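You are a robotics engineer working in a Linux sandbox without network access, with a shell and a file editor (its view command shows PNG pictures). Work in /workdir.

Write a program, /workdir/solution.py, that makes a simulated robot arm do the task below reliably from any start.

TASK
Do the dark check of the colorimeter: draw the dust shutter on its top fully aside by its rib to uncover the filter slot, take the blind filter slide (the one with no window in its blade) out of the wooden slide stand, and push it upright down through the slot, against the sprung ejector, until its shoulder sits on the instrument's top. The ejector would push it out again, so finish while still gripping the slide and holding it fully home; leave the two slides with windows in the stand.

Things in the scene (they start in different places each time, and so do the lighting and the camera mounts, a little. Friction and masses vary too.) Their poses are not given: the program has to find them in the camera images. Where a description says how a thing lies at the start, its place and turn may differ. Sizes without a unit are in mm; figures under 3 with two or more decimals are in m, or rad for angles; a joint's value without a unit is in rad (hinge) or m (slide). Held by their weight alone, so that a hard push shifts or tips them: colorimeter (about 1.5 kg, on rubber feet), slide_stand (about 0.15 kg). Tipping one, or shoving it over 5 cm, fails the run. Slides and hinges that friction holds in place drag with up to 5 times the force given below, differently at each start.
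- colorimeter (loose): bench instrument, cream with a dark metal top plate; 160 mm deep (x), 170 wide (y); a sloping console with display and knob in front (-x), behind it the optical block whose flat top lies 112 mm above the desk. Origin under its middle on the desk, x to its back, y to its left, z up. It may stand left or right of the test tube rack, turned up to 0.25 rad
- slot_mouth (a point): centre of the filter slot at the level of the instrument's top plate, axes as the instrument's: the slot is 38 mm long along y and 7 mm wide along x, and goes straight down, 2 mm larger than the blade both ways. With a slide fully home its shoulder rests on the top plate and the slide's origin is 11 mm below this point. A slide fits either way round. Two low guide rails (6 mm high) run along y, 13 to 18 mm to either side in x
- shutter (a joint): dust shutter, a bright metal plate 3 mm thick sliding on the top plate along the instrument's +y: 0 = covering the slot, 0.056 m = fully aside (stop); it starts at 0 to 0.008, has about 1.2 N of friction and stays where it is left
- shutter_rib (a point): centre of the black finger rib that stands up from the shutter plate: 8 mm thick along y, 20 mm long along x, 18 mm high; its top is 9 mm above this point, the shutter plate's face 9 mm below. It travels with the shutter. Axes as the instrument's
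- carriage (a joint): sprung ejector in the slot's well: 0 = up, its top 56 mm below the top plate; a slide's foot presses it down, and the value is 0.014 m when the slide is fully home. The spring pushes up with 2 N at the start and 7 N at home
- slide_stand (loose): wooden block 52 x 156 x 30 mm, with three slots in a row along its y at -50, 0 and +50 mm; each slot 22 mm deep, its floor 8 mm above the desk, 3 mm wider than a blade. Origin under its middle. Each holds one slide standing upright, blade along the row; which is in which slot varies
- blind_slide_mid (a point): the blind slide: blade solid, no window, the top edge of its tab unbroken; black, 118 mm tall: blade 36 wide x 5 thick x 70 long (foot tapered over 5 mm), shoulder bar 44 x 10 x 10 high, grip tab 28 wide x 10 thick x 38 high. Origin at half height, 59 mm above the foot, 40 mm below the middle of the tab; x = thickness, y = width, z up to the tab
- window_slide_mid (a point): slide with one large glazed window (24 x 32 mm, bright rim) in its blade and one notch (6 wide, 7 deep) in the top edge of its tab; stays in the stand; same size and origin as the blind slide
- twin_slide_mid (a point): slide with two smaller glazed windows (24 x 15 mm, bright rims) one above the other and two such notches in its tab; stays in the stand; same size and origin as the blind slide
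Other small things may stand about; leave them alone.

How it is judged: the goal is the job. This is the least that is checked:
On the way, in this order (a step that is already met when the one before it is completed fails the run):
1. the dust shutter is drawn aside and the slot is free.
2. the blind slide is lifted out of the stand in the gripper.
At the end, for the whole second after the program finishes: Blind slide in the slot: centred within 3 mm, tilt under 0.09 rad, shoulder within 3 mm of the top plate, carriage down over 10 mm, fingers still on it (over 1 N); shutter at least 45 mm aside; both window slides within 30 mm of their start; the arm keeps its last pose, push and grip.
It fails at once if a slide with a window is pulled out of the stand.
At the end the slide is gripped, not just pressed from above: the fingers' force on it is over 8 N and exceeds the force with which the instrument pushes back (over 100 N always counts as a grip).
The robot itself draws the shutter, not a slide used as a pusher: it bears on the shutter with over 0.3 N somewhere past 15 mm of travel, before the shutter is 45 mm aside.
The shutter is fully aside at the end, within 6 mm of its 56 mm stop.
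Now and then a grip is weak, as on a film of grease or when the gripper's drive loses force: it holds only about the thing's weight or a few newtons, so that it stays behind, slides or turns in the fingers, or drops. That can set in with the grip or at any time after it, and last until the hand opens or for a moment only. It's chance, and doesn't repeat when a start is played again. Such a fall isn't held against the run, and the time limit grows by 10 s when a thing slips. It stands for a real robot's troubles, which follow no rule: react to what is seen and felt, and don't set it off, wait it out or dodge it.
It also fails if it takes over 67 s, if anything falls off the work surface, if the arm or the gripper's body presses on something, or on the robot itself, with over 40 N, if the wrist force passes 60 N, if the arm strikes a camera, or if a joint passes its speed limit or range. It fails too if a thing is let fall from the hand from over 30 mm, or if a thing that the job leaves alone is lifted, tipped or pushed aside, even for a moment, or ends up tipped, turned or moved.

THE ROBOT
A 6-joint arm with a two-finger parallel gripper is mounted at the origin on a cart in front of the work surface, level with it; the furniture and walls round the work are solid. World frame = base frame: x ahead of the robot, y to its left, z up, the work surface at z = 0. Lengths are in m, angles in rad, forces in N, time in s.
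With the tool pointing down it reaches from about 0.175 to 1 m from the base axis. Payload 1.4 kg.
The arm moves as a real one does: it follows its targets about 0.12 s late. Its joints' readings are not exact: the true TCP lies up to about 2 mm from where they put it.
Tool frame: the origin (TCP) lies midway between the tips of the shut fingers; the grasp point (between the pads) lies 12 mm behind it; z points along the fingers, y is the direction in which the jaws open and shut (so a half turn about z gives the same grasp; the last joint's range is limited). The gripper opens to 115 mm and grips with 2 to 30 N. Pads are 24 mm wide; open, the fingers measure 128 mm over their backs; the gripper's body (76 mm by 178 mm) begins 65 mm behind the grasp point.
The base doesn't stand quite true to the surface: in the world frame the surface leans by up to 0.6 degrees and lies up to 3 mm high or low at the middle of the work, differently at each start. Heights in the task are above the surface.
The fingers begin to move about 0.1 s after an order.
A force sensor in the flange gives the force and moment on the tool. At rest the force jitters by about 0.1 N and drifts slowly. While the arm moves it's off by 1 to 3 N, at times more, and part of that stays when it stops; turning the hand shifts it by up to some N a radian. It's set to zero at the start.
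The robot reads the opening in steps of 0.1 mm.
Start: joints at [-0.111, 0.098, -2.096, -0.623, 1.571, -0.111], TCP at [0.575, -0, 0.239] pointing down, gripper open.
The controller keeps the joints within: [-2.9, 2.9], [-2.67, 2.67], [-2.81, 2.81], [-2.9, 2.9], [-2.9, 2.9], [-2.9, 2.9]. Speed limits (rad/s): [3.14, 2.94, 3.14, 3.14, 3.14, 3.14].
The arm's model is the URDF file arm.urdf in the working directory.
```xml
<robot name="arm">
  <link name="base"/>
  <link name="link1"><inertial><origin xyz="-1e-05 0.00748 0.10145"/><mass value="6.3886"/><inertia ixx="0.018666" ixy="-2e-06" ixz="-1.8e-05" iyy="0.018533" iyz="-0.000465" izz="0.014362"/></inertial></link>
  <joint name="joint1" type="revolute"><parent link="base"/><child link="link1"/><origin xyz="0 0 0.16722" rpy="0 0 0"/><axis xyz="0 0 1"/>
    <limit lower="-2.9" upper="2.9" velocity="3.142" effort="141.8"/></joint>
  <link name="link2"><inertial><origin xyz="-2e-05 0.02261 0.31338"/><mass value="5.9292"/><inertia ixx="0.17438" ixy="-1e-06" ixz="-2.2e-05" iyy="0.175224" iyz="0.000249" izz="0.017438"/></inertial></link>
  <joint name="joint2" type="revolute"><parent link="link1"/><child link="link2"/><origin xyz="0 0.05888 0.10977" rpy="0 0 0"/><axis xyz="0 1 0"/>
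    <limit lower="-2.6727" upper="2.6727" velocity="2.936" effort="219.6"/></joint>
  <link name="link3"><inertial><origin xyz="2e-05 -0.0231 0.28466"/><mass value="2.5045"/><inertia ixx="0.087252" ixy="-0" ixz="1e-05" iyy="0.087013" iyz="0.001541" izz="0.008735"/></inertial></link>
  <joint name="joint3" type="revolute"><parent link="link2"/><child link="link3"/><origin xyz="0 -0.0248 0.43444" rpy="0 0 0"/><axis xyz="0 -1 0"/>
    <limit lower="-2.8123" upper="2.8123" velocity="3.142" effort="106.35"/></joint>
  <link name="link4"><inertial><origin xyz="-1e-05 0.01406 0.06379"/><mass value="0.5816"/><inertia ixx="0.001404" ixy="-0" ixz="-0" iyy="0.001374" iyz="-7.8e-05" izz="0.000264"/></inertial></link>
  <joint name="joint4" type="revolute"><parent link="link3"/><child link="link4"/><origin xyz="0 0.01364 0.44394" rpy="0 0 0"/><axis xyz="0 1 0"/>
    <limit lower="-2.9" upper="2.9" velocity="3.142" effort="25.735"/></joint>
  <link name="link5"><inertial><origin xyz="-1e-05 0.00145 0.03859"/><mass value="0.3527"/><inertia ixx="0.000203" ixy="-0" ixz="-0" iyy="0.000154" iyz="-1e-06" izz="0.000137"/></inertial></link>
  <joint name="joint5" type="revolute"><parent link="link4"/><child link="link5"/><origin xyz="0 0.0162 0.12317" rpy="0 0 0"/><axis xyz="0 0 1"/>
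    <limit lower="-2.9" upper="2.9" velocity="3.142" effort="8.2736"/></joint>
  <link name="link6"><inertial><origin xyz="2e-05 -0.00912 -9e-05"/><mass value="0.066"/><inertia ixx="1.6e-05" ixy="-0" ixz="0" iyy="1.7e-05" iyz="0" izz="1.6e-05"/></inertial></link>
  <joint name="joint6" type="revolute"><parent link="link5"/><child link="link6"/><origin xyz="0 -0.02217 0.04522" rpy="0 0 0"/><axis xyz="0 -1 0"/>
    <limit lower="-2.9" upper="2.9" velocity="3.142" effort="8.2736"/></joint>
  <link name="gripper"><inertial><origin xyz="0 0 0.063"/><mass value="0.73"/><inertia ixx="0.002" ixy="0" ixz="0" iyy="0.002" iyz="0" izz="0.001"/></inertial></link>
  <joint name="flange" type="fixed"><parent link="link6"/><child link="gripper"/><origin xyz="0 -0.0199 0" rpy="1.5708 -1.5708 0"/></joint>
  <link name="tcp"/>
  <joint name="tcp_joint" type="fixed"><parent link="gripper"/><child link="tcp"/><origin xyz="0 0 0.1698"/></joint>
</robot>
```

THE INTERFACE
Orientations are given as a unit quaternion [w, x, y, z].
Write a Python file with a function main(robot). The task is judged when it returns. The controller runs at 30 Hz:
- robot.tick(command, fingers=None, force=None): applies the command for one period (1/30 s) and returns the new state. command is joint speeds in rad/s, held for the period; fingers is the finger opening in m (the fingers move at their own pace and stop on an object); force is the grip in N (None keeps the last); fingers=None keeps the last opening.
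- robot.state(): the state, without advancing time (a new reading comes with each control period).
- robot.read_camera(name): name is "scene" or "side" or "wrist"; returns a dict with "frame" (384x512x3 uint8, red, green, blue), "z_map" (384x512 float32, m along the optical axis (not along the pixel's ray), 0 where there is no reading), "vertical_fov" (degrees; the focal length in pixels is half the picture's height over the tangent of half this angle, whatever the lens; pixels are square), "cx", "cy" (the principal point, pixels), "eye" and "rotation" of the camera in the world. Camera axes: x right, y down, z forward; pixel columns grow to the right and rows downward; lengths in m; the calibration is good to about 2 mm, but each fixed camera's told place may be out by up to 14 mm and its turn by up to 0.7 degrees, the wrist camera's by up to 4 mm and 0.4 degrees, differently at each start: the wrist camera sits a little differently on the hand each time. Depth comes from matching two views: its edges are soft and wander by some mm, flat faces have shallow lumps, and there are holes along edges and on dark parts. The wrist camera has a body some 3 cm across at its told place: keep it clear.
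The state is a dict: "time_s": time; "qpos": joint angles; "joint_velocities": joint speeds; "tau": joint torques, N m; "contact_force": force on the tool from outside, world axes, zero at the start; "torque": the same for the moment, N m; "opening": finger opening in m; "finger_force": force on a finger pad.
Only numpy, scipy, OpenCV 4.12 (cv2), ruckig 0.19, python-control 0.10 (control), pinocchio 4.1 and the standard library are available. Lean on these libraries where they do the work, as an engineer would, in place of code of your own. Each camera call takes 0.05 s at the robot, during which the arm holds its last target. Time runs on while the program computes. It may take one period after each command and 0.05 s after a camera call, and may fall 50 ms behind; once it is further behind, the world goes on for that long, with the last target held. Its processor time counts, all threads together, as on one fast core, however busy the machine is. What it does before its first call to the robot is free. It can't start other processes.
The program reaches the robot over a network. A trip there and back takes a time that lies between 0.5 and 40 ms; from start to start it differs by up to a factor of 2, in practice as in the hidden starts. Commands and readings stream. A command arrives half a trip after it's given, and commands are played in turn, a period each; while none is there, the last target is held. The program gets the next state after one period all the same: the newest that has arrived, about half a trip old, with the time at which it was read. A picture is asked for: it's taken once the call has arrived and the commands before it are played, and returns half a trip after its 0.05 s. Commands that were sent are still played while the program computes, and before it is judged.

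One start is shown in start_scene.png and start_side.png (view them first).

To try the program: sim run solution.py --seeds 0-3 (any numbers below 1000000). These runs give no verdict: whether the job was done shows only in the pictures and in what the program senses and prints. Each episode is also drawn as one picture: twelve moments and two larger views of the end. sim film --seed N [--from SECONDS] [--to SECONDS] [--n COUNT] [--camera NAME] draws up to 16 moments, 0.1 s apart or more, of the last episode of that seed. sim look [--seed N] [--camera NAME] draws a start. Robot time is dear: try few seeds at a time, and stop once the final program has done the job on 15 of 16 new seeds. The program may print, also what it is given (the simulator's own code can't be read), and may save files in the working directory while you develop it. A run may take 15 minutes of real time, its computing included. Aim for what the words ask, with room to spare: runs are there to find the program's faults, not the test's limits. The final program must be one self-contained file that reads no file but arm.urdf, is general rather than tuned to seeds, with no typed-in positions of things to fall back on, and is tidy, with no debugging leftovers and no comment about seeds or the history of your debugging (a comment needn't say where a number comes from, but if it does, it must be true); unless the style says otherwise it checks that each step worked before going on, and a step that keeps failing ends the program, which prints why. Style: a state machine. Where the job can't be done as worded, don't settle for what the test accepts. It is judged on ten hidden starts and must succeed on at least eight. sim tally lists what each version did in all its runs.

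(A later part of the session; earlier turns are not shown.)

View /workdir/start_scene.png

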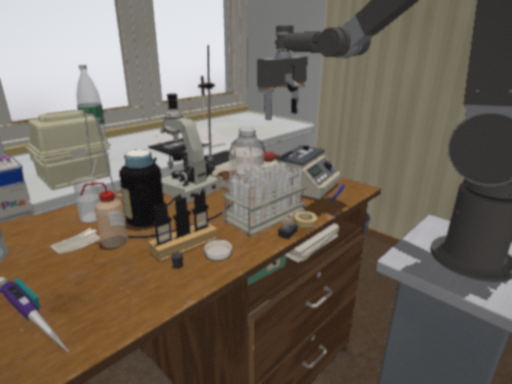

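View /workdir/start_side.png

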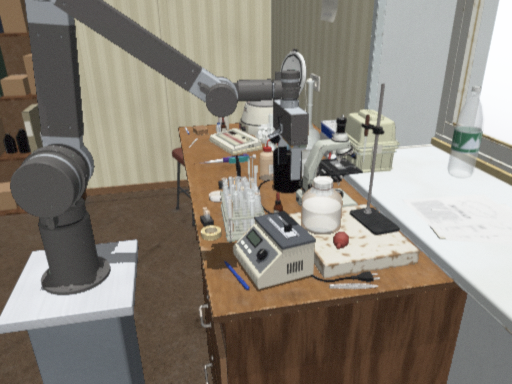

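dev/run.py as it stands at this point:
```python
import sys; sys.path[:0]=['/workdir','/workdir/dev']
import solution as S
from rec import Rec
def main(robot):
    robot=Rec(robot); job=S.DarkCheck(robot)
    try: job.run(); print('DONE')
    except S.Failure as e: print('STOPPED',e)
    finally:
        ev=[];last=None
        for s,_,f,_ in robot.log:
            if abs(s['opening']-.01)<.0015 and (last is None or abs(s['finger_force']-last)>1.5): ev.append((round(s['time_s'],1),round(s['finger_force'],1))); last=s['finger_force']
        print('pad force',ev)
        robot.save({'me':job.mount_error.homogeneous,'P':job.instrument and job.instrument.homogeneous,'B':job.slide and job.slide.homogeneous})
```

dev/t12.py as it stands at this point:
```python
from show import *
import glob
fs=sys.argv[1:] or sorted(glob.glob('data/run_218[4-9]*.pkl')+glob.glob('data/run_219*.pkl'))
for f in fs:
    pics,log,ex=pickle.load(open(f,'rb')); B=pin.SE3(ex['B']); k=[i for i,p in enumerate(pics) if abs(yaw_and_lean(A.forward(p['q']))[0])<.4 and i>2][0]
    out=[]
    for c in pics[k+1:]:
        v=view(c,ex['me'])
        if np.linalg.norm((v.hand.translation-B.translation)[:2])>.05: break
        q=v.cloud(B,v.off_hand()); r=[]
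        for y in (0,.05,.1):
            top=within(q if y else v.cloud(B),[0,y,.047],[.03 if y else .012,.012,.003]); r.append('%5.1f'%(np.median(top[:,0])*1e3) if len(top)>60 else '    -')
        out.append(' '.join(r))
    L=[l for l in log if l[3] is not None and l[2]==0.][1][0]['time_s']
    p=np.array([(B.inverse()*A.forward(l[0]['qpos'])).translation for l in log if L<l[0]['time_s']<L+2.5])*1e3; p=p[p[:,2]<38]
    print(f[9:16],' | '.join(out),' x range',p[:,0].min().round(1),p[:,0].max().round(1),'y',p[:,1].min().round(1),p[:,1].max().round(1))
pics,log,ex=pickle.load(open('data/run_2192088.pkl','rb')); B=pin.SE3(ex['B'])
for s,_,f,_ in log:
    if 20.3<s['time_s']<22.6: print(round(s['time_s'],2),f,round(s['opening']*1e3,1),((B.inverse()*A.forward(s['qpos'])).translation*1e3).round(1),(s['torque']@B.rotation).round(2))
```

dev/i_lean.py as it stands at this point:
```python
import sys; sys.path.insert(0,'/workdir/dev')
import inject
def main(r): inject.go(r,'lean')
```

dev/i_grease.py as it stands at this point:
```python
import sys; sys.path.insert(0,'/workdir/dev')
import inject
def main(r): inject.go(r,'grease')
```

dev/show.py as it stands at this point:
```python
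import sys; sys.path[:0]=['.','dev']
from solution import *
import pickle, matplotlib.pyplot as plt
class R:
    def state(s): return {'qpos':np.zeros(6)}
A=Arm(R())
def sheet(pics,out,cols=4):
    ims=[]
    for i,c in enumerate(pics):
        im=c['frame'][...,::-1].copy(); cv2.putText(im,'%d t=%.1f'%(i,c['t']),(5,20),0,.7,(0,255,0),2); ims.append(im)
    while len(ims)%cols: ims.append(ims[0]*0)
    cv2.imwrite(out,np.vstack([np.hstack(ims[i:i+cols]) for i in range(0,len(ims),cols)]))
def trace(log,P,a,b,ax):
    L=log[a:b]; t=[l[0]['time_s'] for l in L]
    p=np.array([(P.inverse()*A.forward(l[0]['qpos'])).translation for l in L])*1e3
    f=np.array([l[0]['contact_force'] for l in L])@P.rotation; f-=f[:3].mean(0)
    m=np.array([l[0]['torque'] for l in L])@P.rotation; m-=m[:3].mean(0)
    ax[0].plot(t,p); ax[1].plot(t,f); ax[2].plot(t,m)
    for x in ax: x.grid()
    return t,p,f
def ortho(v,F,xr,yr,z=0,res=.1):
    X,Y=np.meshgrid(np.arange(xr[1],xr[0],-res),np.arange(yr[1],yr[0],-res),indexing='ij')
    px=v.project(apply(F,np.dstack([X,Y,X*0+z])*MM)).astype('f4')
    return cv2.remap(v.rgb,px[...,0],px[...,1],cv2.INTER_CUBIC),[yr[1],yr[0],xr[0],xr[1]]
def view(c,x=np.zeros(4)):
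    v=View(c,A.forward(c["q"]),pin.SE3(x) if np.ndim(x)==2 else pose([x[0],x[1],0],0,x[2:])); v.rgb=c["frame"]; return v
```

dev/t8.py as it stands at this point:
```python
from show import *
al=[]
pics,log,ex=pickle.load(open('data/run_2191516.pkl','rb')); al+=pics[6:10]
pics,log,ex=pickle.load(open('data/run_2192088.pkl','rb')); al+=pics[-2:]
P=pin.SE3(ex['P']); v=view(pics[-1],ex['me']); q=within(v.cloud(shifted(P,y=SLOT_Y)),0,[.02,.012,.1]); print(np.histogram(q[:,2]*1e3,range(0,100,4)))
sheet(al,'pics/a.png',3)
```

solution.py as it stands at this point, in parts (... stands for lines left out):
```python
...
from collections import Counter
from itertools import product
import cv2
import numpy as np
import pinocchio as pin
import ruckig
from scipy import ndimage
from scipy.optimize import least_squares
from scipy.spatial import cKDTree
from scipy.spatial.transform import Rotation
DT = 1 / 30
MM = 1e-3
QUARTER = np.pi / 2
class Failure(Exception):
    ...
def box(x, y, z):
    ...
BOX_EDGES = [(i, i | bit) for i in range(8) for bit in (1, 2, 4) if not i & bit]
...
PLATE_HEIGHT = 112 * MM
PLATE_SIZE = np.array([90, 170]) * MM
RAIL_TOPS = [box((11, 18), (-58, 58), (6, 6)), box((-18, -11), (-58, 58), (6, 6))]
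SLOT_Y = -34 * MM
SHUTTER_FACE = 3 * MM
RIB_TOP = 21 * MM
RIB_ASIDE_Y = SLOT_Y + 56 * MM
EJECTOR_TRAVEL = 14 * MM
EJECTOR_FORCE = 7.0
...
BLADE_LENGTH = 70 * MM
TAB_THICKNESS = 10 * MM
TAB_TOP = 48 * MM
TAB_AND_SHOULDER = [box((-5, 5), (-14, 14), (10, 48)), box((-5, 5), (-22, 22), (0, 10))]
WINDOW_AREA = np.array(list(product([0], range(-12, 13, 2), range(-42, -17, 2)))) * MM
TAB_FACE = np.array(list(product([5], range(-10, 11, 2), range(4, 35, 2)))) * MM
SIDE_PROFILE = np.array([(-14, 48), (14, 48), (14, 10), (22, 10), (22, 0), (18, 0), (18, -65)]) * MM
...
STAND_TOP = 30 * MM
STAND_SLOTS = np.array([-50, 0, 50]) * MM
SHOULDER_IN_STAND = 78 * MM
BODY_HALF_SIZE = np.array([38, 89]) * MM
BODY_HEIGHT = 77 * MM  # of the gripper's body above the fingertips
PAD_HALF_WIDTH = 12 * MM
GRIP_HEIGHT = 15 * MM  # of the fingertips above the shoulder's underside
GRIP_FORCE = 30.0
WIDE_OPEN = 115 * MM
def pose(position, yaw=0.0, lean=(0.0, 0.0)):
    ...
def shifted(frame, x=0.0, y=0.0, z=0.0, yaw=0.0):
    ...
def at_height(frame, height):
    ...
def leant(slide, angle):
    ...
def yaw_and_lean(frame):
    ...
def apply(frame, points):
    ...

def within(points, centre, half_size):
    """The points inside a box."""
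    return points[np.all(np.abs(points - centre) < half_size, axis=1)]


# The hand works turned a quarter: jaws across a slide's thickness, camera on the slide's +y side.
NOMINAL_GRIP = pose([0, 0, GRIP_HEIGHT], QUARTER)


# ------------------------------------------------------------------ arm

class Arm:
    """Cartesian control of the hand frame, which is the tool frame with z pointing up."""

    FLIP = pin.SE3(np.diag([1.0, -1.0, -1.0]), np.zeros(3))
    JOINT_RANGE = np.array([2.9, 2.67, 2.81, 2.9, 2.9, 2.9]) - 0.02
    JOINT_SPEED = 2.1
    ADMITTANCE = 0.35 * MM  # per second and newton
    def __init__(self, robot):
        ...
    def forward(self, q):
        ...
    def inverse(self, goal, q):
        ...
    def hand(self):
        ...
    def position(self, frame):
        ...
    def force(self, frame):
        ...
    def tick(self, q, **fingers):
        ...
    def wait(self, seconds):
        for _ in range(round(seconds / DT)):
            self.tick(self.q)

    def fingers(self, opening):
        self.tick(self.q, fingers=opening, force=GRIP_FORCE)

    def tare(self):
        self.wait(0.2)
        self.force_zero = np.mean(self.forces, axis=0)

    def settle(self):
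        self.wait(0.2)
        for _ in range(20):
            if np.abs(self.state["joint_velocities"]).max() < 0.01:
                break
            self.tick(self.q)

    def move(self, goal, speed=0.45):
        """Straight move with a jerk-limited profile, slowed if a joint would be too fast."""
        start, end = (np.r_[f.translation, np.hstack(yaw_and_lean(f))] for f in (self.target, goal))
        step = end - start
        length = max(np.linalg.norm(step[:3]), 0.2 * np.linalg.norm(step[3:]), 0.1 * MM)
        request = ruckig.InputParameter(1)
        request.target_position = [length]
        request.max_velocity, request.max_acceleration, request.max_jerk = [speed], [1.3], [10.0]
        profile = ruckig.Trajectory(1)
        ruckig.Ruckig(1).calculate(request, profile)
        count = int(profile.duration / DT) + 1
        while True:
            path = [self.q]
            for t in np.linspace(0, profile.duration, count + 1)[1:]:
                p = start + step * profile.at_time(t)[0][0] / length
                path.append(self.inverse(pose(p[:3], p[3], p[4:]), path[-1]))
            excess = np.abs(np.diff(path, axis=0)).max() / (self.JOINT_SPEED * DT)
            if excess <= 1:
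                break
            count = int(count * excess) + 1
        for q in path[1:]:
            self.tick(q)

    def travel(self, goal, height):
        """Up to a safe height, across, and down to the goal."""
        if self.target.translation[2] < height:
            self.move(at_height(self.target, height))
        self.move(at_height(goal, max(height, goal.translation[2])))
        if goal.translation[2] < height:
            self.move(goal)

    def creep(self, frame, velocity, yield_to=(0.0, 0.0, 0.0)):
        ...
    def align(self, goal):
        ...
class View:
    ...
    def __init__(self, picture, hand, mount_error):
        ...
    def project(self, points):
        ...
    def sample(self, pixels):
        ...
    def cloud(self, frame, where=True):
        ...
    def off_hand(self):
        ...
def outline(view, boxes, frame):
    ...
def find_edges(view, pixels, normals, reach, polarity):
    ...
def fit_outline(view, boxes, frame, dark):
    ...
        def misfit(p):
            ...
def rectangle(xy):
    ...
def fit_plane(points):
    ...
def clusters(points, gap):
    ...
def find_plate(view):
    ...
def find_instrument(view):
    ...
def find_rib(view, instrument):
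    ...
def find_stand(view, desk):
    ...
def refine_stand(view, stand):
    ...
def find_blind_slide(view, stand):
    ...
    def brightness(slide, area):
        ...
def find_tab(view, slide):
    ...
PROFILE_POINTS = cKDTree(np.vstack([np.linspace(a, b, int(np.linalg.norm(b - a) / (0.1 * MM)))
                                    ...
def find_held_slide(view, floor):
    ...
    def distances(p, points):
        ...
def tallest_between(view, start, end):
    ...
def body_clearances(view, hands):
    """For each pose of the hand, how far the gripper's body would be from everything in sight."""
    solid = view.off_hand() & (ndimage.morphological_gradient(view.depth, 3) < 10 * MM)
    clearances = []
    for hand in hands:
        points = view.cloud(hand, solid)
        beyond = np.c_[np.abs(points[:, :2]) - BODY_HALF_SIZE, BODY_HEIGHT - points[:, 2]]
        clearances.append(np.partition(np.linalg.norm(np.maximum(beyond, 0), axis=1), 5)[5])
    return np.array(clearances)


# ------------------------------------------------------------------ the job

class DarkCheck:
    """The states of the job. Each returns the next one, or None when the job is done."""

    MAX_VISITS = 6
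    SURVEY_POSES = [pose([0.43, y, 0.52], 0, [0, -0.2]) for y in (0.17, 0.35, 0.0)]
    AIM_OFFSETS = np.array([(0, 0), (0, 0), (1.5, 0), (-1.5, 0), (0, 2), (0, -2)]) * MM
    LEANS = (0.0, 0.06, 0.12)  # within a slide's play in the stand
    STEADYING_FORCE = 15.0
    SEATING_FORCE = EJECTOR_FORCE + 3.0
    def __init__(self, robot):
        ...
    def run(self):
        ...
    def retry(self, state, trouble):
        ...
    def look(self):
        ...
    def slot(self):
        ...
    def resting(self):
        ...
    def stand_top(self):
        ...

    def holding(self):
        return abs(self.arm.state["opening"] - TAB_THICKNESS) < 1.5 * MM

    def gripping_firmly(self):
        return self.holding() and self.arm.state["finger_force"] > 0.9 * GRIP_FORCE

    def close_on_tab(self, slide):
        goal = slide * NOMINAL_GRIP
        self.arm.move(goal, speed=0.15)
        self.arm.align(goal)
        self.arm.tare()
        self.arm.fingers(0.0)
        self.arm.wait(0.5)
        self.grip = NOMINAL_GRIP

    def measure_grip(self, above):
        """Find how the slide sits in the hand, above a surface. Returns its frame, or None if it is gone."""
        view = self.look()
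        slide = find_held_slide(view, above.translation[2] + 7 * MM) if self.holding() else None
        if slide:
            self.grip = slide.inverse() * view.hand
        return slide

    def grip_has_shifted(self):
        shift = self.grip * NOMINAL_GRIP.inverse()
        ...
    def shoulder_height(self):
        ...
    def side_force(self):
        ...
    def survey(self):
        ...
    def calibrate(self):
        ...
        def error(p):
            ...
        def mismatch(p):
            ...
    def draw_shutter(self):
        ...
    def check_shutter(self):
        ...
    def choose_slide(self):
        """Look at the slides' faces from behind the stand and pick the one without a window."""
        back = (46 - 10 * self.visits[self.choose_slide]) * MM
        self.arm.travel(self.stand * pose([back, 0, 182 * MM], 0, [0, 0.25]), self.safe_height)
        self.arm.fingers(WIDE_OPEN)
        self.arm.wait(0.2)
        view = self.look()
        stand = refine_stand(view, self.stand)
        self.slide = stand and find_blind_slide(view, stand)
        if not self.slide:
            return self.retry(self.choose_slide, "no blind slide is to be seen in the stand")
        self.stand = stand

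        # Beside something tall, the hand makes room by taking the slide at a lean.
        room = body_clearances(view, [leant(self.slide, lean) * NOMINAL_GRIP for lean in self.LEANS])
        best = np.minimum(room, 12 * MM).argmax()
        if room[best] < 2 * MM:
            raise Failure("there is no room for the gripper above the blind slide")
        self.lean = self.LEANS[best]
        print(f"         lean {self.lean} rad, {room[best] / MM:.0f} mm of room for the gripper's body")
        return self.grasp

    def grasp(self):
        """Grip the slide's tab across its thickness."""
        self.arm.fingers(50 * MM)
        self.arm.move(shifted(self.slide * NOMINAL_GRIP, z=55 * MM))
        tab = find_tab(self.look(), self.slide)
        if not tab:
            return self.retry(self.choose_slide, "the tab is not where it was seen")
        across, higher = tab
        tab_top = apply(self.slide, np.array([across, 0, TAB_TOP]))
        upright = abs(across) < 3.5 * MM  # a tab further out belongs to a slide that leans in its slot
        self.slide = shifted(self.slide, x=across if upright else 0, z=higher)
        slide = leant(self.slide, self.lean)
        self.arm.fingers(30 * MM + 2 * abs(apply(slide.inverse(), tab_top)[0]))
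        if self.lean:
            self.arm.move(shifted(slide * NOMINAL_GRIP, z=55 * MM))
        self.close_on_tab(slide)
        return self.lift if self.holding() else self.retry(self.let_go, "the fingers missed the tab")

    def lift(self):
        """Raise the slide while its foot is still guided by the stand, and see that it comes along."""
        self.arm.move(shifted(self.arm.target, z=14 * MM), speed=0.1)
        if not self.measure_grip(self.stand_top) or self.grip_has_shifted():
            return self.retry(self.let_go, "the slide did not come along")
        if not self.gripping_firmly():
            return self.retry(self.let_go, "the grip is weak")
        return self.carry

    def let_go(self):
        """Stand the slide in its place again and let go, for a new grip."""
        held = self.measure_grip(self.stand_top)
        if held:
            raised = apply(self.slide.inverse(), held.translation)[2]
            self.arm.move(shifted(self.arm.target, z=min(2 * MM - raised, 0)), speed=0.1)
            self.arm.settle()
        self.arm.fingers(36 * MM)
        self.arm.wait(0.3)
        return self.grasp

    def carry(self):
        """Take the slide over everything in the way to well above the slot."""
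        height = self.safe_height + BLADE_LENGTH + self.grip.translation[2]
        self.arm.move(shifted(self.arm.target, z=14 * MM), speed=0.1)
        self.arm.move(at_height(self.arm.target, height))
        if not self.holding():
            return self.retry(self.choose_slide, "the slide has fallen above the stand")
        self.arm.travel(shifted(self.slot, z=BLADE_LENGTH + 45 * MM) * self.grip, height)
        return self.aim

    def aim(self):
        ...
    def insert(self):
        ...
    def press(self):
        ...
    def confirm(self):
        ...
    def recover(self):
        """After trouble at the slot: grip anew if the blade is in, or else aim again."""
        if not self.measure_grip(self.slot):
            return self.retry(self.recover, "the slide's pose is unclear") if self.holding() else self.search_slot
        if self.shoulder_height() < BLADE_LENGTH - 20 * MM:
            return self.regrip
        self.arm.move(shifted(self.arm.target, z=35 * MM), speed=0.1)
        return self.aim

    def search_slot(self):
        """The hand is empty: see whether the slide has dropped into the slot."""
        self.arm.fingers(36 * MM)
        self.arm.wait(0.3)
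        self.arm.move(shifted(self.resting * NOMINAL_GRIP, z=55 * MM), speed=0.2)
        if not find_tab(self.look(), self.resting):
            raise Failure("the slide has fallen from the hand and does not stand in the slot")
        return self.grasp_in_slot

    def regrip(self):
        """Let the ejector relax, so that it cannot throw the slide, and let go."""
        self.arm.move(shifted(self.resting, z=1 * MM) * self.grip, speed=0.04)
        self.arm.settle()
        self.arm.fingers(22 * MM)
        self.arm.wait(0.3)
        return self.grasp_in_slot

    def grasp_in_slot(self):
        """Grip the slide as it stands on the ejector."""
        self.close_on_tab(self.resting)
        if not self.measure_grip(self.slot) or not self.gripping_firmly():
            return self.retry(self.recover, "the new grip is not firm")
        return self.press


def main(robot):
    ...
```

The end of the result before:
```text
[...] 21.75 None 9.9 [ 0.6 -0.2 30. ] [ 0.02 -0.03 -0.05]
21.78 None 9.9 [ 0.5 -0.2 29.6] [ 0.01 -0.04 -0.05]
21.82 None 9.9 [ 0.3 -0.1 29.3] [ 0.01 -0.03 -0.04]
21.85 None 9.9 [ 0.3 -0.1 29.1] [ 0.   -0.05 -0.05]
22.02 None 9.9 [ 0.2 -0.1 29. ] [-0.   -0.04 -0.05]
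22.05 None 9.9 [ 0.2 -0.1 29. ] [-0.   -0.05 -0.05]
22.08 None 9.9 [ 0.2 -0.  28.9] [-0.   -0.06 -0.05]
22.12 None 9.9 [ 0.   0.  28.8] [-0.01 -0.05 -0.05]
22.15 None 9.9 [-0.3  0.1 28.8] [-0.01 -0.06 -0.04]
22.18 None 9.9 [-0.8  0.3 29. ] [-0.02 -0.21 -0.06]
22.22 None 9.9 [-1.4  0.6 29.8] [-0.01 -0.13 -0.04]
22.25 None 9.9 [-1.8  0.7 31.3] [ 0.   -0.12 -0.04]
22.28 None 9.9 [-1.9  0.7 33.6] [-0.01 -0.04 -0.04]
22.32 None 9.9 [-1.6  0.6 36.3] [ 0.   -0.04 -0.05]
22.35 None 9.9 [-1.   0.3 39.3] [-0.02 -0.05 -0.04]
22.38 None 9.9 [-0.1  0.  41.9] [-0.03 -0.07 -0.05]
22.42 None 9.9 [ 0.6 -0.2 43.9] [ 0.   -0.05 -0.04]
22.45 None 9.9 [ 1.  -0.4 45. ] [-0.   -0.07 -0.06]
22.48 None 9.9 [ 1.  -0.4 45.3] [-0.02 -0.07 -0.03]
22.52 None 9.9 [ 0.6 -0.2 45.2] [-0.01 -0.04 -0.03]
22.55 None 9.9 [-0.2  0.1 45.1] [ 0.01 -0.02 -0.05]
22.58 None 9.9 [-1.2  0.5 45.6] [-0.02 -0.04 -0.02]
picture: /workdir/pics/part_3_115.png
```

```bash
cd /workdir; cp solution.py dev/solution_v13.py; python - <<'E'
s=open('solution.py').read()
def rep(a,b,n=1):
    global s
    assert s.count(a)==n,(a,s.count(a)); s=s.replace(a,b)
def between(a,b,new):
    global s
    i=s.index(a); j=s.index(b,i); s=s[:i]+new+s[j:]
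rep("def move(self, goal, speed=0.45):","def move(self, goal, speed=0.45, acceleration=1.3):")
rep("[speed], [1.3], [10.0]","[speed], [acceleration], [8 * acceleration]")
rep('''    def travel(self''','''    def ease(self, goal):
        """A gentle move. The hand strays sideways from its path as it accelerates."""
        self.move(goal, speed=0.05, acceleration=0.12)

    def travel(self''')
rep('''    def tare(self):''','''    def close_gently(self):
        for opening in np.arange(self.state["opening"], TAB_THICKNESS - 2 * MM, -16 * MM * DT):
            self.fingers(opening)
        self.fingers(0.0)
        self.wait(0.3)

    def tare(self):''')
rep("NOMINAL_GRIP = pose([0, 0, GRIP_HEIGHT], QUARTER)\n","NOMINAL_GRIP = pose([0, 0, GRIP_HEIGHT], QUARTER)\nASTRIDE_TAB_TOP = pose([0, 0, TAB_TOP - 5 * MM], QUARTER)\n")
rep("LEANS = (0.0, 0.06, 0.12)","LEANS = (0.0, 0.04, 0.08, 0.12)")
between("    def close_on_tab","    def measure_grip",'''    def close_on_tab(self, slide):
        goal = slide * NOMINAL_GRIP
        self.arm.ease(goal)
        self.arm.align(goal)
        self.arm.tare()
        self.arm.close_gently()
        self.grip = NOMINAL_GRIP

    def release(self):
        self.arm.settle()
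        self.arm.fingers(36 * MM)
        self.arm.wait(0.4)

''')
between("        room = body_clearances(","        self.lean = self.LEANS",'''        hands = [self.slide * ASTRIDE_TAB_TOP] + [leant(self.slide, lean) * NOMINAL_GRIP for lean in self.LEANS]
        room_above, *room = body_clearances(view, hands)
        best = np.minimum(room, 7 * MM).argmax()
        if min(room_above, room[best]) < 1 * MM:
            raise Failure("there is no room for the gripper above the blind slide")
''')
rep('''"""Grip the slide's tab across its thickness."""''','''"""Grip the slide's tab across its thickness, gently: a jolt to the stand upsets the other slides."""''')
between("        tab_top = apply(self.slide","        return self.lift if",'''        self.slide = shifted(self.slide, z=higher)
        if abs(across) < 3.5 * MM:  # further out, the slide leans in its slot and the jaws must set it upright
            self.slide, across = shifted(self.slide, x=across), 0.0
        slide = leant(self.slide, self.lean)
        self.arm.fingers(TAB_THICKNESS + 8 * MM + 2 * abs(across))
        self.arm.move(self.slide * ASTRIDE_TAB_TOP, speed=0.08, acceleration=0.2)
        if self.lean:
            self.arm.ease(slide * ASTRIDE_TAB_TOP)
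        self.close_on_tab(slide)
''')
rep("self.arm.move(shifted(self.arm.target, z=14 * MM), speed=0.1)","self.arm.ease(shifted(self.arm.target, z=14 * MM))",2)
rep('''            self.arm.move(shifted(self.arm.target, z=min(2 * MM - raised, 0)), speed=0.1)
            self.arm.settle()
        self.arm.fingers(36 * MM)
        self.arm.wait(0.3)
''','''            self.arm.ease(shifted(self.arm.target, z=min(1.5 * MM - raised, 0)))
        self.release()
        self.arm.move(shifted(self.arm.target, z=40 * MM), acceleration=0.5)
''')
rep('''        self.arm.fingers(36 * MM)
        self.arm.wait(0.3)
        self.arm.move(shifted(self.resting *''','''        self.release()
        self.arm.move(shifted(self.resting *''')
rep('''        self.arm.move(shifted(self.resting, z=1 * MM) * self.grip, speed=0.04)
        self.arm.settle()
        self.arm.fingers(22 * MM)
        self.arm.wait(0.3)
''','''        self.arm.ease(shifted(self.resting, z=1 * MM) * self.grip)
        self.release()
''')
rep('''        self.close_on_tab(self.resting)''','''        self.arm.fingers(20 * MM)
        self.close_on_tab(self.resting)''')
open('solution.py','w').write(s)
E
awk 'length>120' solution.py
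sed -i 's/^pics,log,ex=pickle.load(open(.data.run_2192088.*//; /^for s,_,f,_ in log:/,$d' dev/t12.py
for s in 22 111 115; do sim run dev/run.py --seeds $s | grep -vE "^ +[0-9.]+ s  (survey|calibrate|draw_sh|check_sh|choose)|printed"; done; sim tally | tail -3
```

```text
seed 22: ran (35.15 s, 0.38 s of it while the program computed)
  peaks (forces smoothed over 0.04 s; joint_speed as a share of its limit): {'wrist_N': 18.45, 'joint_speed': 0.66}
             the shutter is 56.2 mm aside
             lean 0.0 rad, 43 mm of room for the gripper's body
     17.1 s  grasp
     22.6 s  lift
     23.6 s  carry
     27.5 s  aim
     29.3 s  insert
     31.6 s  press
     33.4 s  confirm
             shoulder at [ 0.4  0.5 -0.3] mm, tilt 0.008 rad, push 11.7 N, grip 30.0 N
    DONE
    pad force [(6.6, 0.0), (22.3, 2.3), (22.3, 30.0)]
    saved data/run_2203298.pkl
seed 22 drawn, picture: /workdir/pics/film_49_22.png
1 run
seed 111: ran (47.74 s, 0.47 s of it while the program computed)
  peaks (forces smoothed over 0.04 s; joint_speed as a share of its limit): {'wrist_N': 20.3, 'joint_speed': 0.66}
             the shutter is 56.1 mm aside
             lean 0.08 rad, 12 mm of room for the gripper's body
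     17.3 s  grasp
     23.8 s  lift
             the slide did not come along
     24.9 s  let_go
     26.9 s  grasp
     34.6 s  lift
     35.6 s  carry
     39.9 s  aim
     41.7 s  insert
     44.0 s  press
     46.1 s  confirm
             shoulder at [ 0.9 -0.3 -0.4] mm, tilt 0.006 rad, push 11.0 N, grip 30.0 N
    DONE
    pad force [(6.5, 0.0), (23.6, 30.0), (24.6, 22.5), (24.7, 7.1), (24.7, 3.3), (34.2, 0.0), (34.3, 15.3), (34.4, 30.0)]
    saved data/run_2204218.pkl
seed 111 drawn, picture: /workdir/pics/film_50_111.png
1 run
seed 115: ran (34.89 s, 0.39 s of it while the program computed)
  peaks (forces smoothed over 0.04 s; joint_speed as a share of its limit): {'wrist_N': 18.18, 'joint_speed': 0.66}
             the shutter is 56.1 mm aside
             lean 0.0 rad, 43 mm of room for the gripper's body
     16.3 s  grasp
     21.8 s  lift
     22.8 s  carry
     26.8 s  aim
     28.8 s  insert
     31.0 s  press
     33.2 s  confirm
             shoulder at [ 0.4  0.4 -1. ] mm, tilt 0.015 rad, push 11.2 N, grip 30.0 N
    DONE
    pad force [(6.6, 0.0), (21.5, 30.0)]
    saved data/run_2204752.pkl
seed 115 drawn, picture: /workdir/pics/film_51_115.png
1 run
version 12, dev/i_lean.py: 1 runs, on seeds 6; peak wrist force 20 N, highest fall 0 mm, largest shift of a thing to be left alone 21 mm
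version 13, solution.py: 16 runs, on seeds 100-115; peak wrist force 21 N, highest fall 0 mm, largest shift of a thing to be left alone 20 mm
The program as it stands hasn't run.
```

```bash
cd /workdir; cat > dev/diff.py <<'E'
import cv2,glob,sys,numpy as np
T=[]
for s in sys.argv[1:]:
    im=cv2.imread(sorted(glob.glob(f'pics/film_*_{s}.png'),key=lambda f:int(f.split('_')[1]))[-1])
    a=im[:225,:300].astype(int); b=im[450:675,900:1200].astype(int)
    d=np.clip(np.abs(a-b).max(2)*4,0,255).astype('u1'); o=(a*.7).astype('u1'); o[...,1]=np.maximum(o[...,1],d)
    o=cv2.resize(o[75:180,60:230],None,fx=2.8,fy=2.8); cv2.putText(o,str(s),(5,25),0,.8,(0,0,255),2); T.append(o)
while len(T)%4: T.append(T[0]*0)
cv2.imwrite('pics/a.png',np.vstack([np.hstack(T[i:i+4]) for i in range(0,len(T),4)]))
E
python dev/diff.py 22 111 115; python dev/t12.py data/run_2203298.pkl data/run_2204218.pkl data/run_2204752.pkl
```

View /workdir/pics/a.png

```text
2203298  -0.1     -   7.3 |  -4.4     -   7.0  x range -1.1 0.2 y -0.2 0.4
2204218   0.1   0.5     - |  -8.8  -0.0     - |  -9.0  -0.4     - |     -   0.2     - |  -1.5   0.0     -  x range -7.6 -6.4 y -0.5 -0.1
2204752   0.2  -0.3     - |   5.1  -0.4     -  x range -0.9 0.1 y 0.1 0.3
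```

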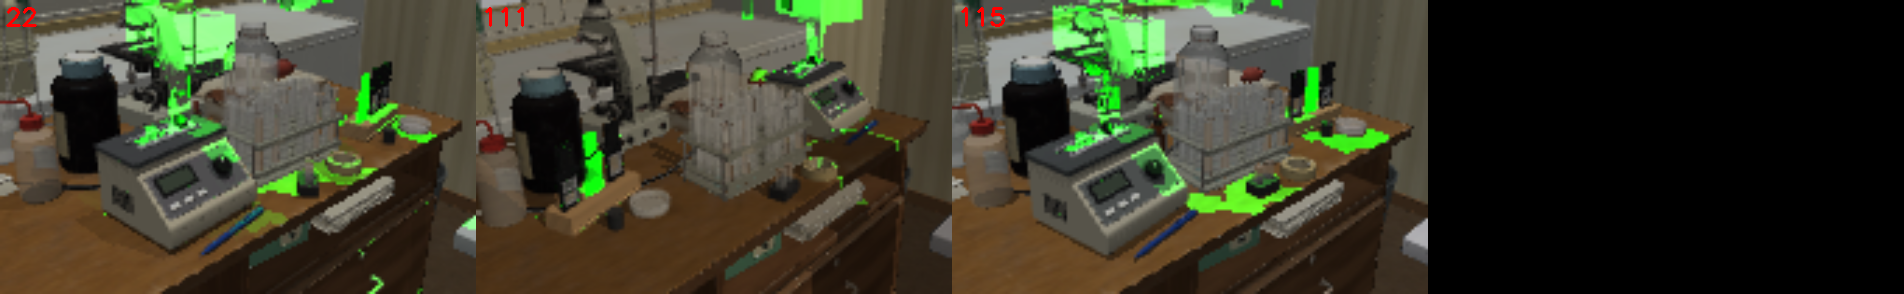

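```bash
cd /workdir; python - <<'E'
s=open('solution.py').read()
i=s.index("    def let_go"); j=s.index("    def carry")
s=s[:i]+'''    def regrip_in_stand(self):
        """Stand the slide in its place again and take a new grip; if it is not in the hand, look for it first."""
        held = self.measure_grip(self.stand_top)
        if not held:
            self.release()
            self.arm.move(shifted(self.arm.target, z=40 * MM), acceleration=0.5)
            return self.grasp
        slide = leant(self.slide, self.lean)
        raised = apply(slide.inverse(), held.translation)[2]
        self.arm.ease(shifted(self.arm.target, z=min(1.5 * MM - raised, 0)))
        self.release()
        self.close_on_tab(slide)
        return self.lift

'''+s[j:]
s=s.replace("self.let_go","self.regrip_in_stand").replace("def regrip(self)","def release_in_slot(self)").replace("return self.regrip\n","return self.release_in_slot\n")
open('solution.py','w').write(s)
E
grep -n "regrip\b\|let_go" solution.py; awk 'length>120' solution.py
for m in lean grease; do echo "# second check" >> dev/i_$m.py; done
sim run dev/i_lean.py --seeds 6 | grep -vE "^ +[0-9.]+ s  (survey|calibrate|draw_sh|check_sh|choose)|printed"; sim run dev/i_grease.py --seeds 30 | grep -vE "^ +[0-9.]+ s  (survey|calibrate|draw_sh|check_sh|choose)|printed"; sim tally | tail -4
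```

```text
seed 6: ran (55.98 s, 0.89 s of it while the program computed)
  peaks (forces smoothed over 0.04 s; joint_speed as a share of its limit): {'wrist_N': 20.63, 'joint_speed': 0.66}
             the shutter is 55.9 mm aside
             lean 0.12 rad, 27 mm of room for the gripper's body
     17.9 s  grasp
     24.4 s  lift
             the grip is weak
     25.4 s  regrip_in_stand
     30.5 s  lift
             the slide did not come along
     31.6 s  regrip_in_stand
     36.6 s  lift
             the slide did not come along
     37.6 s  regrip_in_stand
     42.7 s  lift
     43.7 s  carry
     48.0 s  aim
     50.0 s  insert
     52.2 s  press
     54.2 s  confirm
             shoulder at [ 0.5  0.2 -0.8] mm, tilt 0.012 rad, push 10.6 N, grip 30.0 N
    DONE
    saved data/run_2206042.pkl
seed 6 drawn, picture: /workdir/pics/film_52_6.png
1 run
seed 30: ran (42.78 s, 0.53 s of it while the program computed)
  peaks (forces smoothed over 0.04 s; joint_speed as a share of its limit): {'wrist_N': 19.4, 'joint_speed': 0.66}
             the shutter is 56.4 mm aside
             lean 0.0 rad, 43 mm of room for the gripper's body
     17.2 s  grasp
     22.8 s  lift
     23.8 s  carry
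     27.9 s  aim
     29.8 s  insert
     32.1 s  press
             the grip gives way under the ejector
     34.6 s  recover
     34.8 s  release_in_slot
     36.2 s  grasp_in_slot
     39.0 s  press
     41.1 s  confirm
             shoulder at [ 0.7 -0.4 -0.6] mm, tilt 0.008 rad, push 11.6 N, grip 30.0 N
    DONE
    saved data/run_2206713.pkl
seed 30 drawn, picture: /workdir/pics/film_53_30.png
1 run
version 13, solution.py: 16 runs, on seeds 100-115; peak wrist force 21 N, highest fall 0 mm, largest shift of a thing to be left alone 20 mm
version 14, dev/i_lean.py: 1 runs, on seeds 6; peak wrist force 21 N, highest fall 0 mm, largest shift of a thing to be left alone 1 mm
version 15, dev/i_grease.py: 1 runs, on seeds 30; peak wrist force 19 N, highest fall 0 mm, largest shift of a thing to be left alone 1 mm
The program as it stands hasn't run.
```

```bash
cd /workdir; python - <<'E'
import sys; sys.path.insert(0,'dev')
from show import *
pics,log,ex=pickle.load(open('data/run_2206042.pkl','rb')); B=pin.SE3(ex['B'])
last=-9;ev=[]
for s,_,f,F in log:
    if s['time_s']>20 and abs(s['finger_force']-last)>1.5: last=s['finger_force']; ev.append((round(s['time_s'],1),round(last,1)))
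print(ev)
for c in pics[6:]:
    v=view(c,ex['me']); s=find_held_slide(v,.04 if c['t']<45 else .12); d=s and (v.hand*NOMINAL_GRIP.inverse()).inverse()*s
    print('  ',c['t'],d and ((d.translation*1e3).round(2),pin.log3(d.rotation).round(4)[0]))
E
```

```text
[(20.0, 0.0), (24.1, 5.3), (24.1, 29.9), (24.4, 15.0), (26.9, 30.0), (27.0, 0.0), (30.2, 14.9), (30.3, 30.0), (30.4, 16.9), (30.5, 5.3), (30.5, 2.9), (32.5, 0.0), (36.3, 14.9), (36.3, 30.0), (36.4, 12.7), (36.5, 4.0), (36.5, 1.7), (38.6, 0.0), (42.4, 14.8), (42.4, 30.0)]
   25.4083 (array([-0.  , -0.42,  0.59]), np.float64(-0.0085))
   25.725 (array([ 0.  , -0.29,  0.6 ]), np.float64(-0.0018))
   31.5583 (array([  0.  ,  -0.38, -13.72]), np.float64(-0.0028))
   31.8917 (array([  0.  ,  -0.54, -13.72]), np.float64(-0.007))
   37.6 (array([  0.  ,  -0.58, -13.96]), np.float64(-0.0053))
   37.975 (array([ -0.  ,  -0.73, -13.89]), np.float64(-0.0071))
   43.7167 (array([ 0.  , -0.8 ,  0.18]), np.float64(-0.0068))
   48.3417 (array([ 0.  , -0.94,  0.3 ]), np.float64(-0.0136))
   54.425 (array([ 0.  , -0.7 ,  0.29]), np.float64(-0.0016))
```

```bash
cd /workdir; F='^ +[0-9.]+ s  (survey|calibrate|draw_sh|check_sh|choose|grasp$|lift|carry|aim|insert|press|confirm)|printed|drawn'; sim run solution.py --seeds 200-207 > dev/final3.txt; grep -vE "$F" dev/final3.txt; sim tally | tail -1
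```

```text
seed 200: ran (35.73 s, 0.4 s of it while the program computed)
  peaks (forces smoothed over 0.04 s; joint_speed as a share of its limit): {'wrist_N': 21.41, 'joint_speed': 0.66}
             the shutter is 56.1 mm aside
             lean 0.0 rad, 42 mm of room for the gripper's body
             shoulder at [ 0.6  0.  -0. ] mm, tilt 0.015 rad, push 11.7 N, grip 30.0 N
    Done: the blind slide is held home.
seed 201: ran (36.08 s, 0.53 s of it while the program computed)
  peaks (forces smoothed over 0.04 s; joint_speed as a share of its limit): {'wrist_N': 17.74, 'joint_speed': 0.66}
             the shutter is 56.2 mm aside
             lean 0.0 rad, 43 mm of room for the gripper's body
             shoulder at [ 0.3  0.4 -0.4] mm, tilt 0.008 rad, push 12.7 N, grip 30.0 N
    Done: the blind slide is held home.
seed 202: ran (34.98 s, 0.37 s of it while the program computed)
  peaks (forces smoothed over 0.04 s; joint_speed as a share of its limit): {'wrist_N': 21.0, 'joint_speed': 0.66}
             the shutter is 55.8 mm aside
             lean 0.0 rad, 27 mm of room for the gripper's body
             shoulder at [ 0.3  0.3 -0.1] mm, tilt 0.005 rad, push 11.4 N, grip 30.0 N
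    Done: the blind slide is held home.
seed 203: ran (34.97 s, 0.4 s of it while the program computed)
  peaks (forces smoothed over 0.04 s; joint_speed as a share of its limit): {'wrist_N': 21.04, 'joint_speed': 0.66}
             the shutter is 55.9 mm aside
             lean 0.0 rad, 43 mm of room for the gripper's body
             shoulder at [ 0.5  0.3 -0. ] mm, tilt 0.004 rad, push 11.6 N, grip 30.0 N
    Done: the blind slide is held home.
seed 204: ran (35.46 s, 0.28 s of it while the program computed)
  peaks (forces smoothed over 0.04 s; joint_speed as a share of its limit): {'wrist_N': 22.35, 'joint_speed': 0.66}
             the shutter is 55.3 mm aside
             lean 0.0 rad, 43 mm of room for the gripper's body
             shoulder at [ 0.5  0.3 -0.6] mm, tilt 0.007 rad, push 12.1 N, grip 30.0 N
    Done: the blind slide is held home.
seed 205: ran (37.33 s, 0.53 s of it while the program computed)
  peaks (forces smoothed over 0.04 s; joint_speed as a share of its limit): {'wrist_N': 21.88, 'joint_speed': 0.66}
             the shutter is 55.8 mm aside
             lean 0.0 rad, 35 mm of room for the gripper's body
             shoulder at [ 0.3  0.5 -0.8] mm, tilt 0.008 rad, push 12.1 N, grip 30.0 N
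    Done: the blind slide is held home.
seed 206: ran (35.56 s, 0.42 s of it while the program computed)
  peaks (forces smoothed over 0.04 s; joint_speed as a share of its limit): {'wrist_N': 20.39, 'joint_speed': 0.66}
             the shutter is 56.1 mm aside
             lean 0.0 rad, 43 mm of room for the gripper's body
             shoulder at [ 0.6  0.  -0.4] mm, tilt 0.008 rad, push 11.8 N, grip 30.0 N
    Done: the blind slide is held home.
seed 207: ran (35.67 s, 0.48 s of it while the program computed)
  peaks (forces smoothed over 0.04 s; joint_speed as a share of its limit): {'wrist_N': 19.27, 'joint_speed': 0.66}
             the shutter is 55.9 mm aside
             lean 0.0 rad, 43 mm of room for the gripper's body
             shoulder at [ 0.3  0.1 -0.5] mm, tilt 0.007 rad, push 11.5 N, grip 30.0 N
    Done: the blind slide is held home.
8 run
version 16, solution.py as it stands: 8 runs, on seeds 200-207; peak wrist force 22 N, highest fall 0 mm, largest shift of a thing to be left alone 1 mm
```

```bash
cd /workdir; F='^ +[0-9.]+ s  (survey|calibrate|draw_sh|check_sh|choose|grasp$|lift|carry|aim|insert|press|confirm)|printed|drawn'; sim run solution.py --seeds 208-215 > dev/final4.txt; grep -vE "$F" dev/final4.txt; sim tally | tail -1
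python - <<'E'
import cv2,glob,numpy as np
W=[]
for s in range(200,216):
    im=cv2.imread(glob.glob(f'pics/film_*_{s}.png')[0])
    w=cv2.resize(im[675:,130:430],(240,362)); e=cv2.resize(im[450:675,900:1200][60:200,40:260],(240,153),interpolation=cv2.INTER_CUBIC)
    cv2.putText(w,str(s),(5,40),0,.8,(0,255,0),2); W.append(np.vstack([w,e]))
cv2.imwrite('pics/a.png',np.vstack([np.hstack(W[:8]),np.hstack(W[8:])]))
E
```

View /workdir/pics/a.png

```text
seed 208: ran (36.26 s, 0.47 s of it while the program computed)
  peaks (forces smoothed over 0.04 s; joint_speed as a share of its limit): {'wrist_N': 19.77, 'joint_speed': 0.66}
             the shutter is 56.0 mm aside
             lean 0.0 rad, 43 mm of room for the gripper's body
             shoulder at [ 0.5 -0.  -0.6] mm, tilt 0.007 rad, push 11.7 N, grip 30.0 N
    Done: the blind slide is held home.
seed 209: ran (36.18 s, 0.37 s of it while the program computed)
  peaks (forces smoothed over 0.04 s; joint_speed as a share of its limit): {'wrist_N': 19.81, 'joint_speed': 0.66}
             the shutter is 56.0 mm aside
             lean 0.0 rad, 43 mm of room for the gripper's body
             shoulder at [ 0.4  0.1 -0.1] mm, tilt 0.004 rad, push 11.7 N, grip 30.0 N
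    Done: the blind slide is held home.
seed 210: ran (36.07 s, 0.39 s of it while the program computed)
  peaks (forces smoothed over 0.04 s; joint_speed as a share of its limit): {'wrist_N': 18.49, 'joint_speed': 0.66}
             the shutter is 55.7 mm aside
             lean 0.0 rad, 43 mm of room for the gripper's body
             shoulder at [ 0.5  0.2 -0.3] mm, tilt 0.004 rad, push 11.6 N, grip 30.0 N
    Done: the blind slide is held home.
seed 211: ran (36.09 s, 0.51 s of it while the program computed)
  peaks (forces smoothed over 0.04 s; joint_speed as a share of its limit): {'wrist_N': 20.4, 'joint_speed': 0.66}
             the shutter is 56.5 mm aside
             lean 0.0 rad, 43 mm of room for the gripper's body
             shoulder at [ 0.4  0.2 -0.6] mm, tilt 0.005 rad, push 11.5 N, grip 30.0 N
    Done: the blind slide is held home.
seed 212: ran (44.38 s, 0.7 s of it while the program computed)
  peaks (forces smoothed over 0.04 s; joint_speed as a share of its limit): {'wrist_N': 18.15, 'joint_speed': 0.66}
             the shutter is 56.8 mm aside
             lean 0.0 rad, 43 mm of room for the gripper's body
             the grip is weak or has shifted
     32.3 s  recover
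     32.5 s  release_in_slot
     33.7 s  grasp_in_slot
             the new grip is not firm
     36.4 s  recover
     36.8 s  release_in_slot
     38.0 s  grasp_in_slot
             shoulder at [ 0.6  0.5 -0.1] mm, tilt 0.006 rad, push 11.9 N, grip 30.0 N
    Done: the blind slide is held home.
seed 213: ran (36.41 s, 0.44 s of it while the program computed)
  peaks (forces smoothed over 0.04 s; joint_speed as a share of its limit): {'wrist_N': 18.34, 'joint_speed': 0.66}
             the shutter is 55.9 mm aside
             lean 0.0 rad, 43 mm of room for the gripper's body
             shoulder at [ 0.4  0.4 -0.5] mm, tilt 0.009 rad, push 10.7 N, grip 30.0 N
    Done: the blind slide is held home.
seed 214: ran (36.48 s, 0.3 s of it while the program computed)
  peaks (forces smoothed over 0.04 s; joint_speed as a share of its limit): {'wrist_N': 18.78, 'joint_speed': 0.66}
             the shutter is 56.2 mm aside
             lean 0.0 rad, 43 mm of room for the gripper's body
             shoulder at [ 0.3  0.3 -0.8] mm, tilt 0.009 rad, push 11.7 N, grip 30.0 N
    Done: the blind slide is held home.
seed 215: ran (35.55 s, 0.24 s of it while the program computed)
  peaks (forces smoothed over 0.04 s; joint_speed as a share of its limit): {'wrist_N': 17.48, 'joint_speed': 0.66}
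             the shutter is 56.4 mm aside
             lean 0.0 rad, 44 mm of room for the gripper's body
             shoulder at [ 0.4 -0.2 -0.4] mm, tilt 0.004 rad, push 11.4 N, grip 30.0 N
    Done: the blind slide is held home.
8 run
version 16, solution.py as it stands: 16 runs, on seeds 200-215; peak wrist force 22 N, highest fall 0 mm, largest shift of a thing to be left alone 1 mm
```

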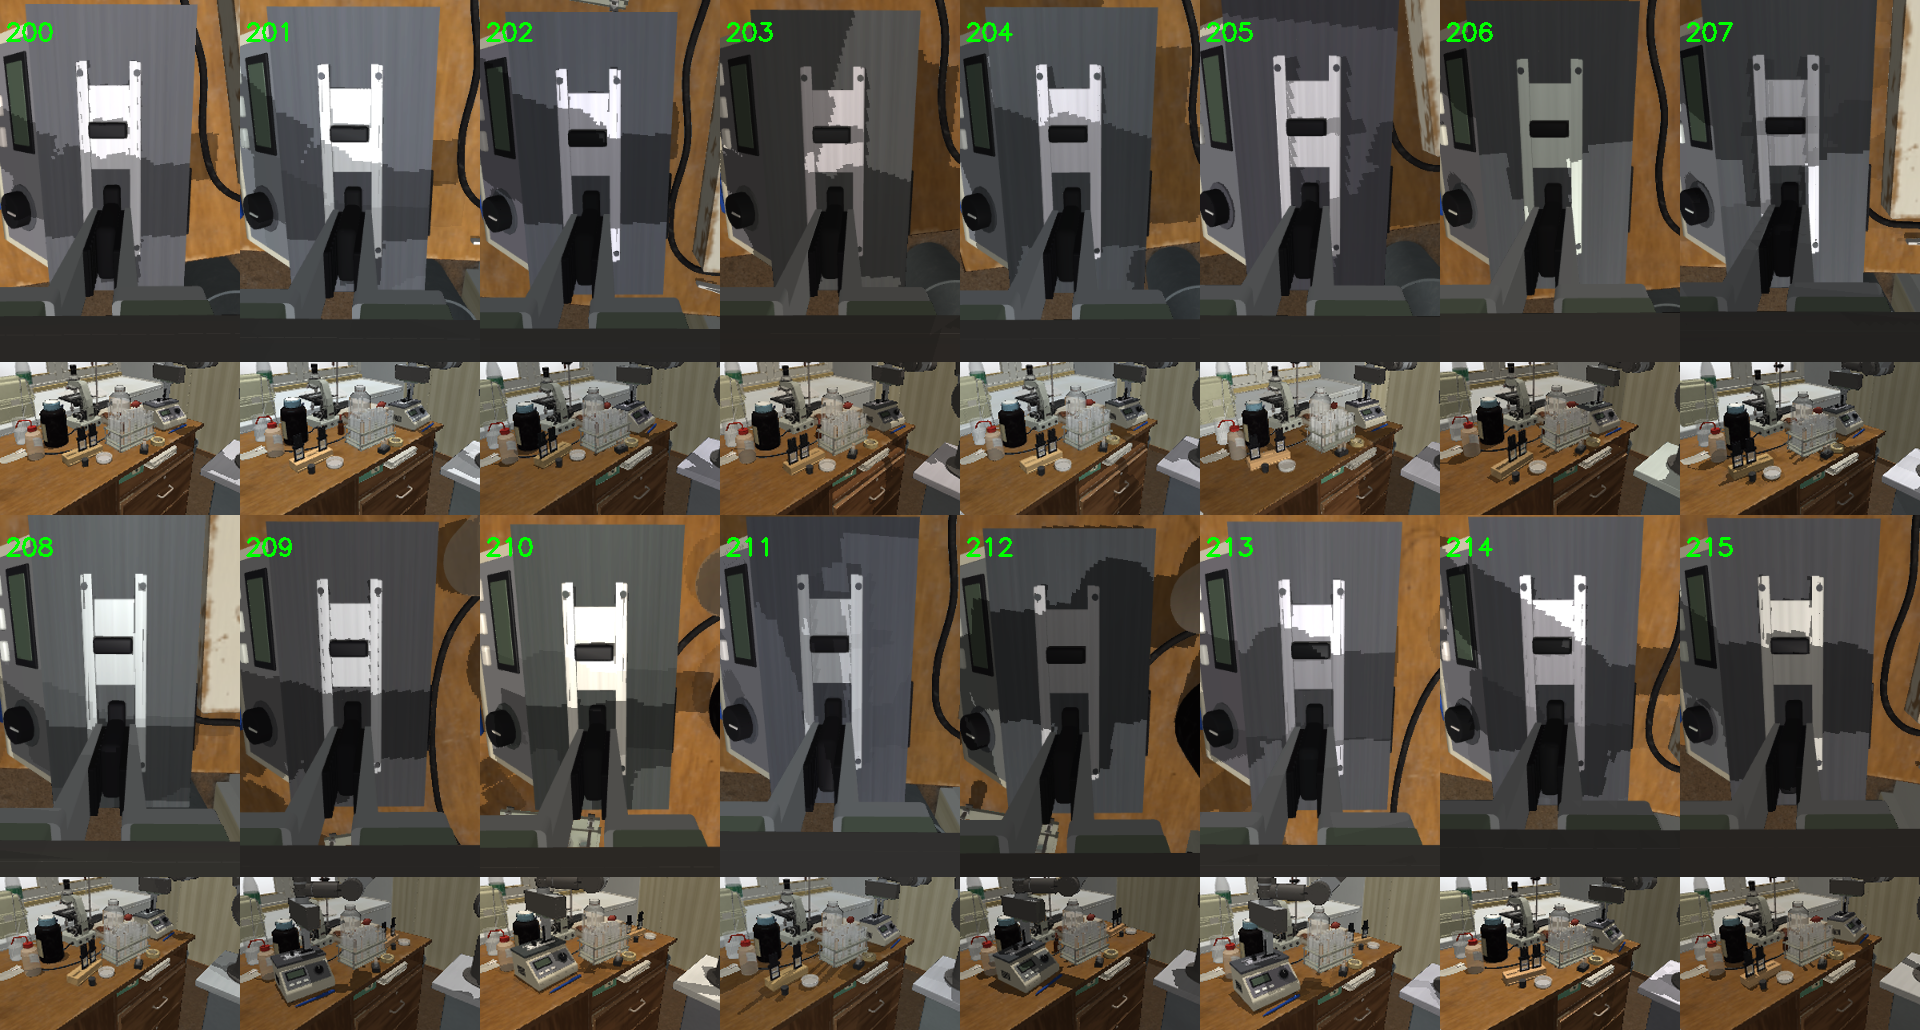

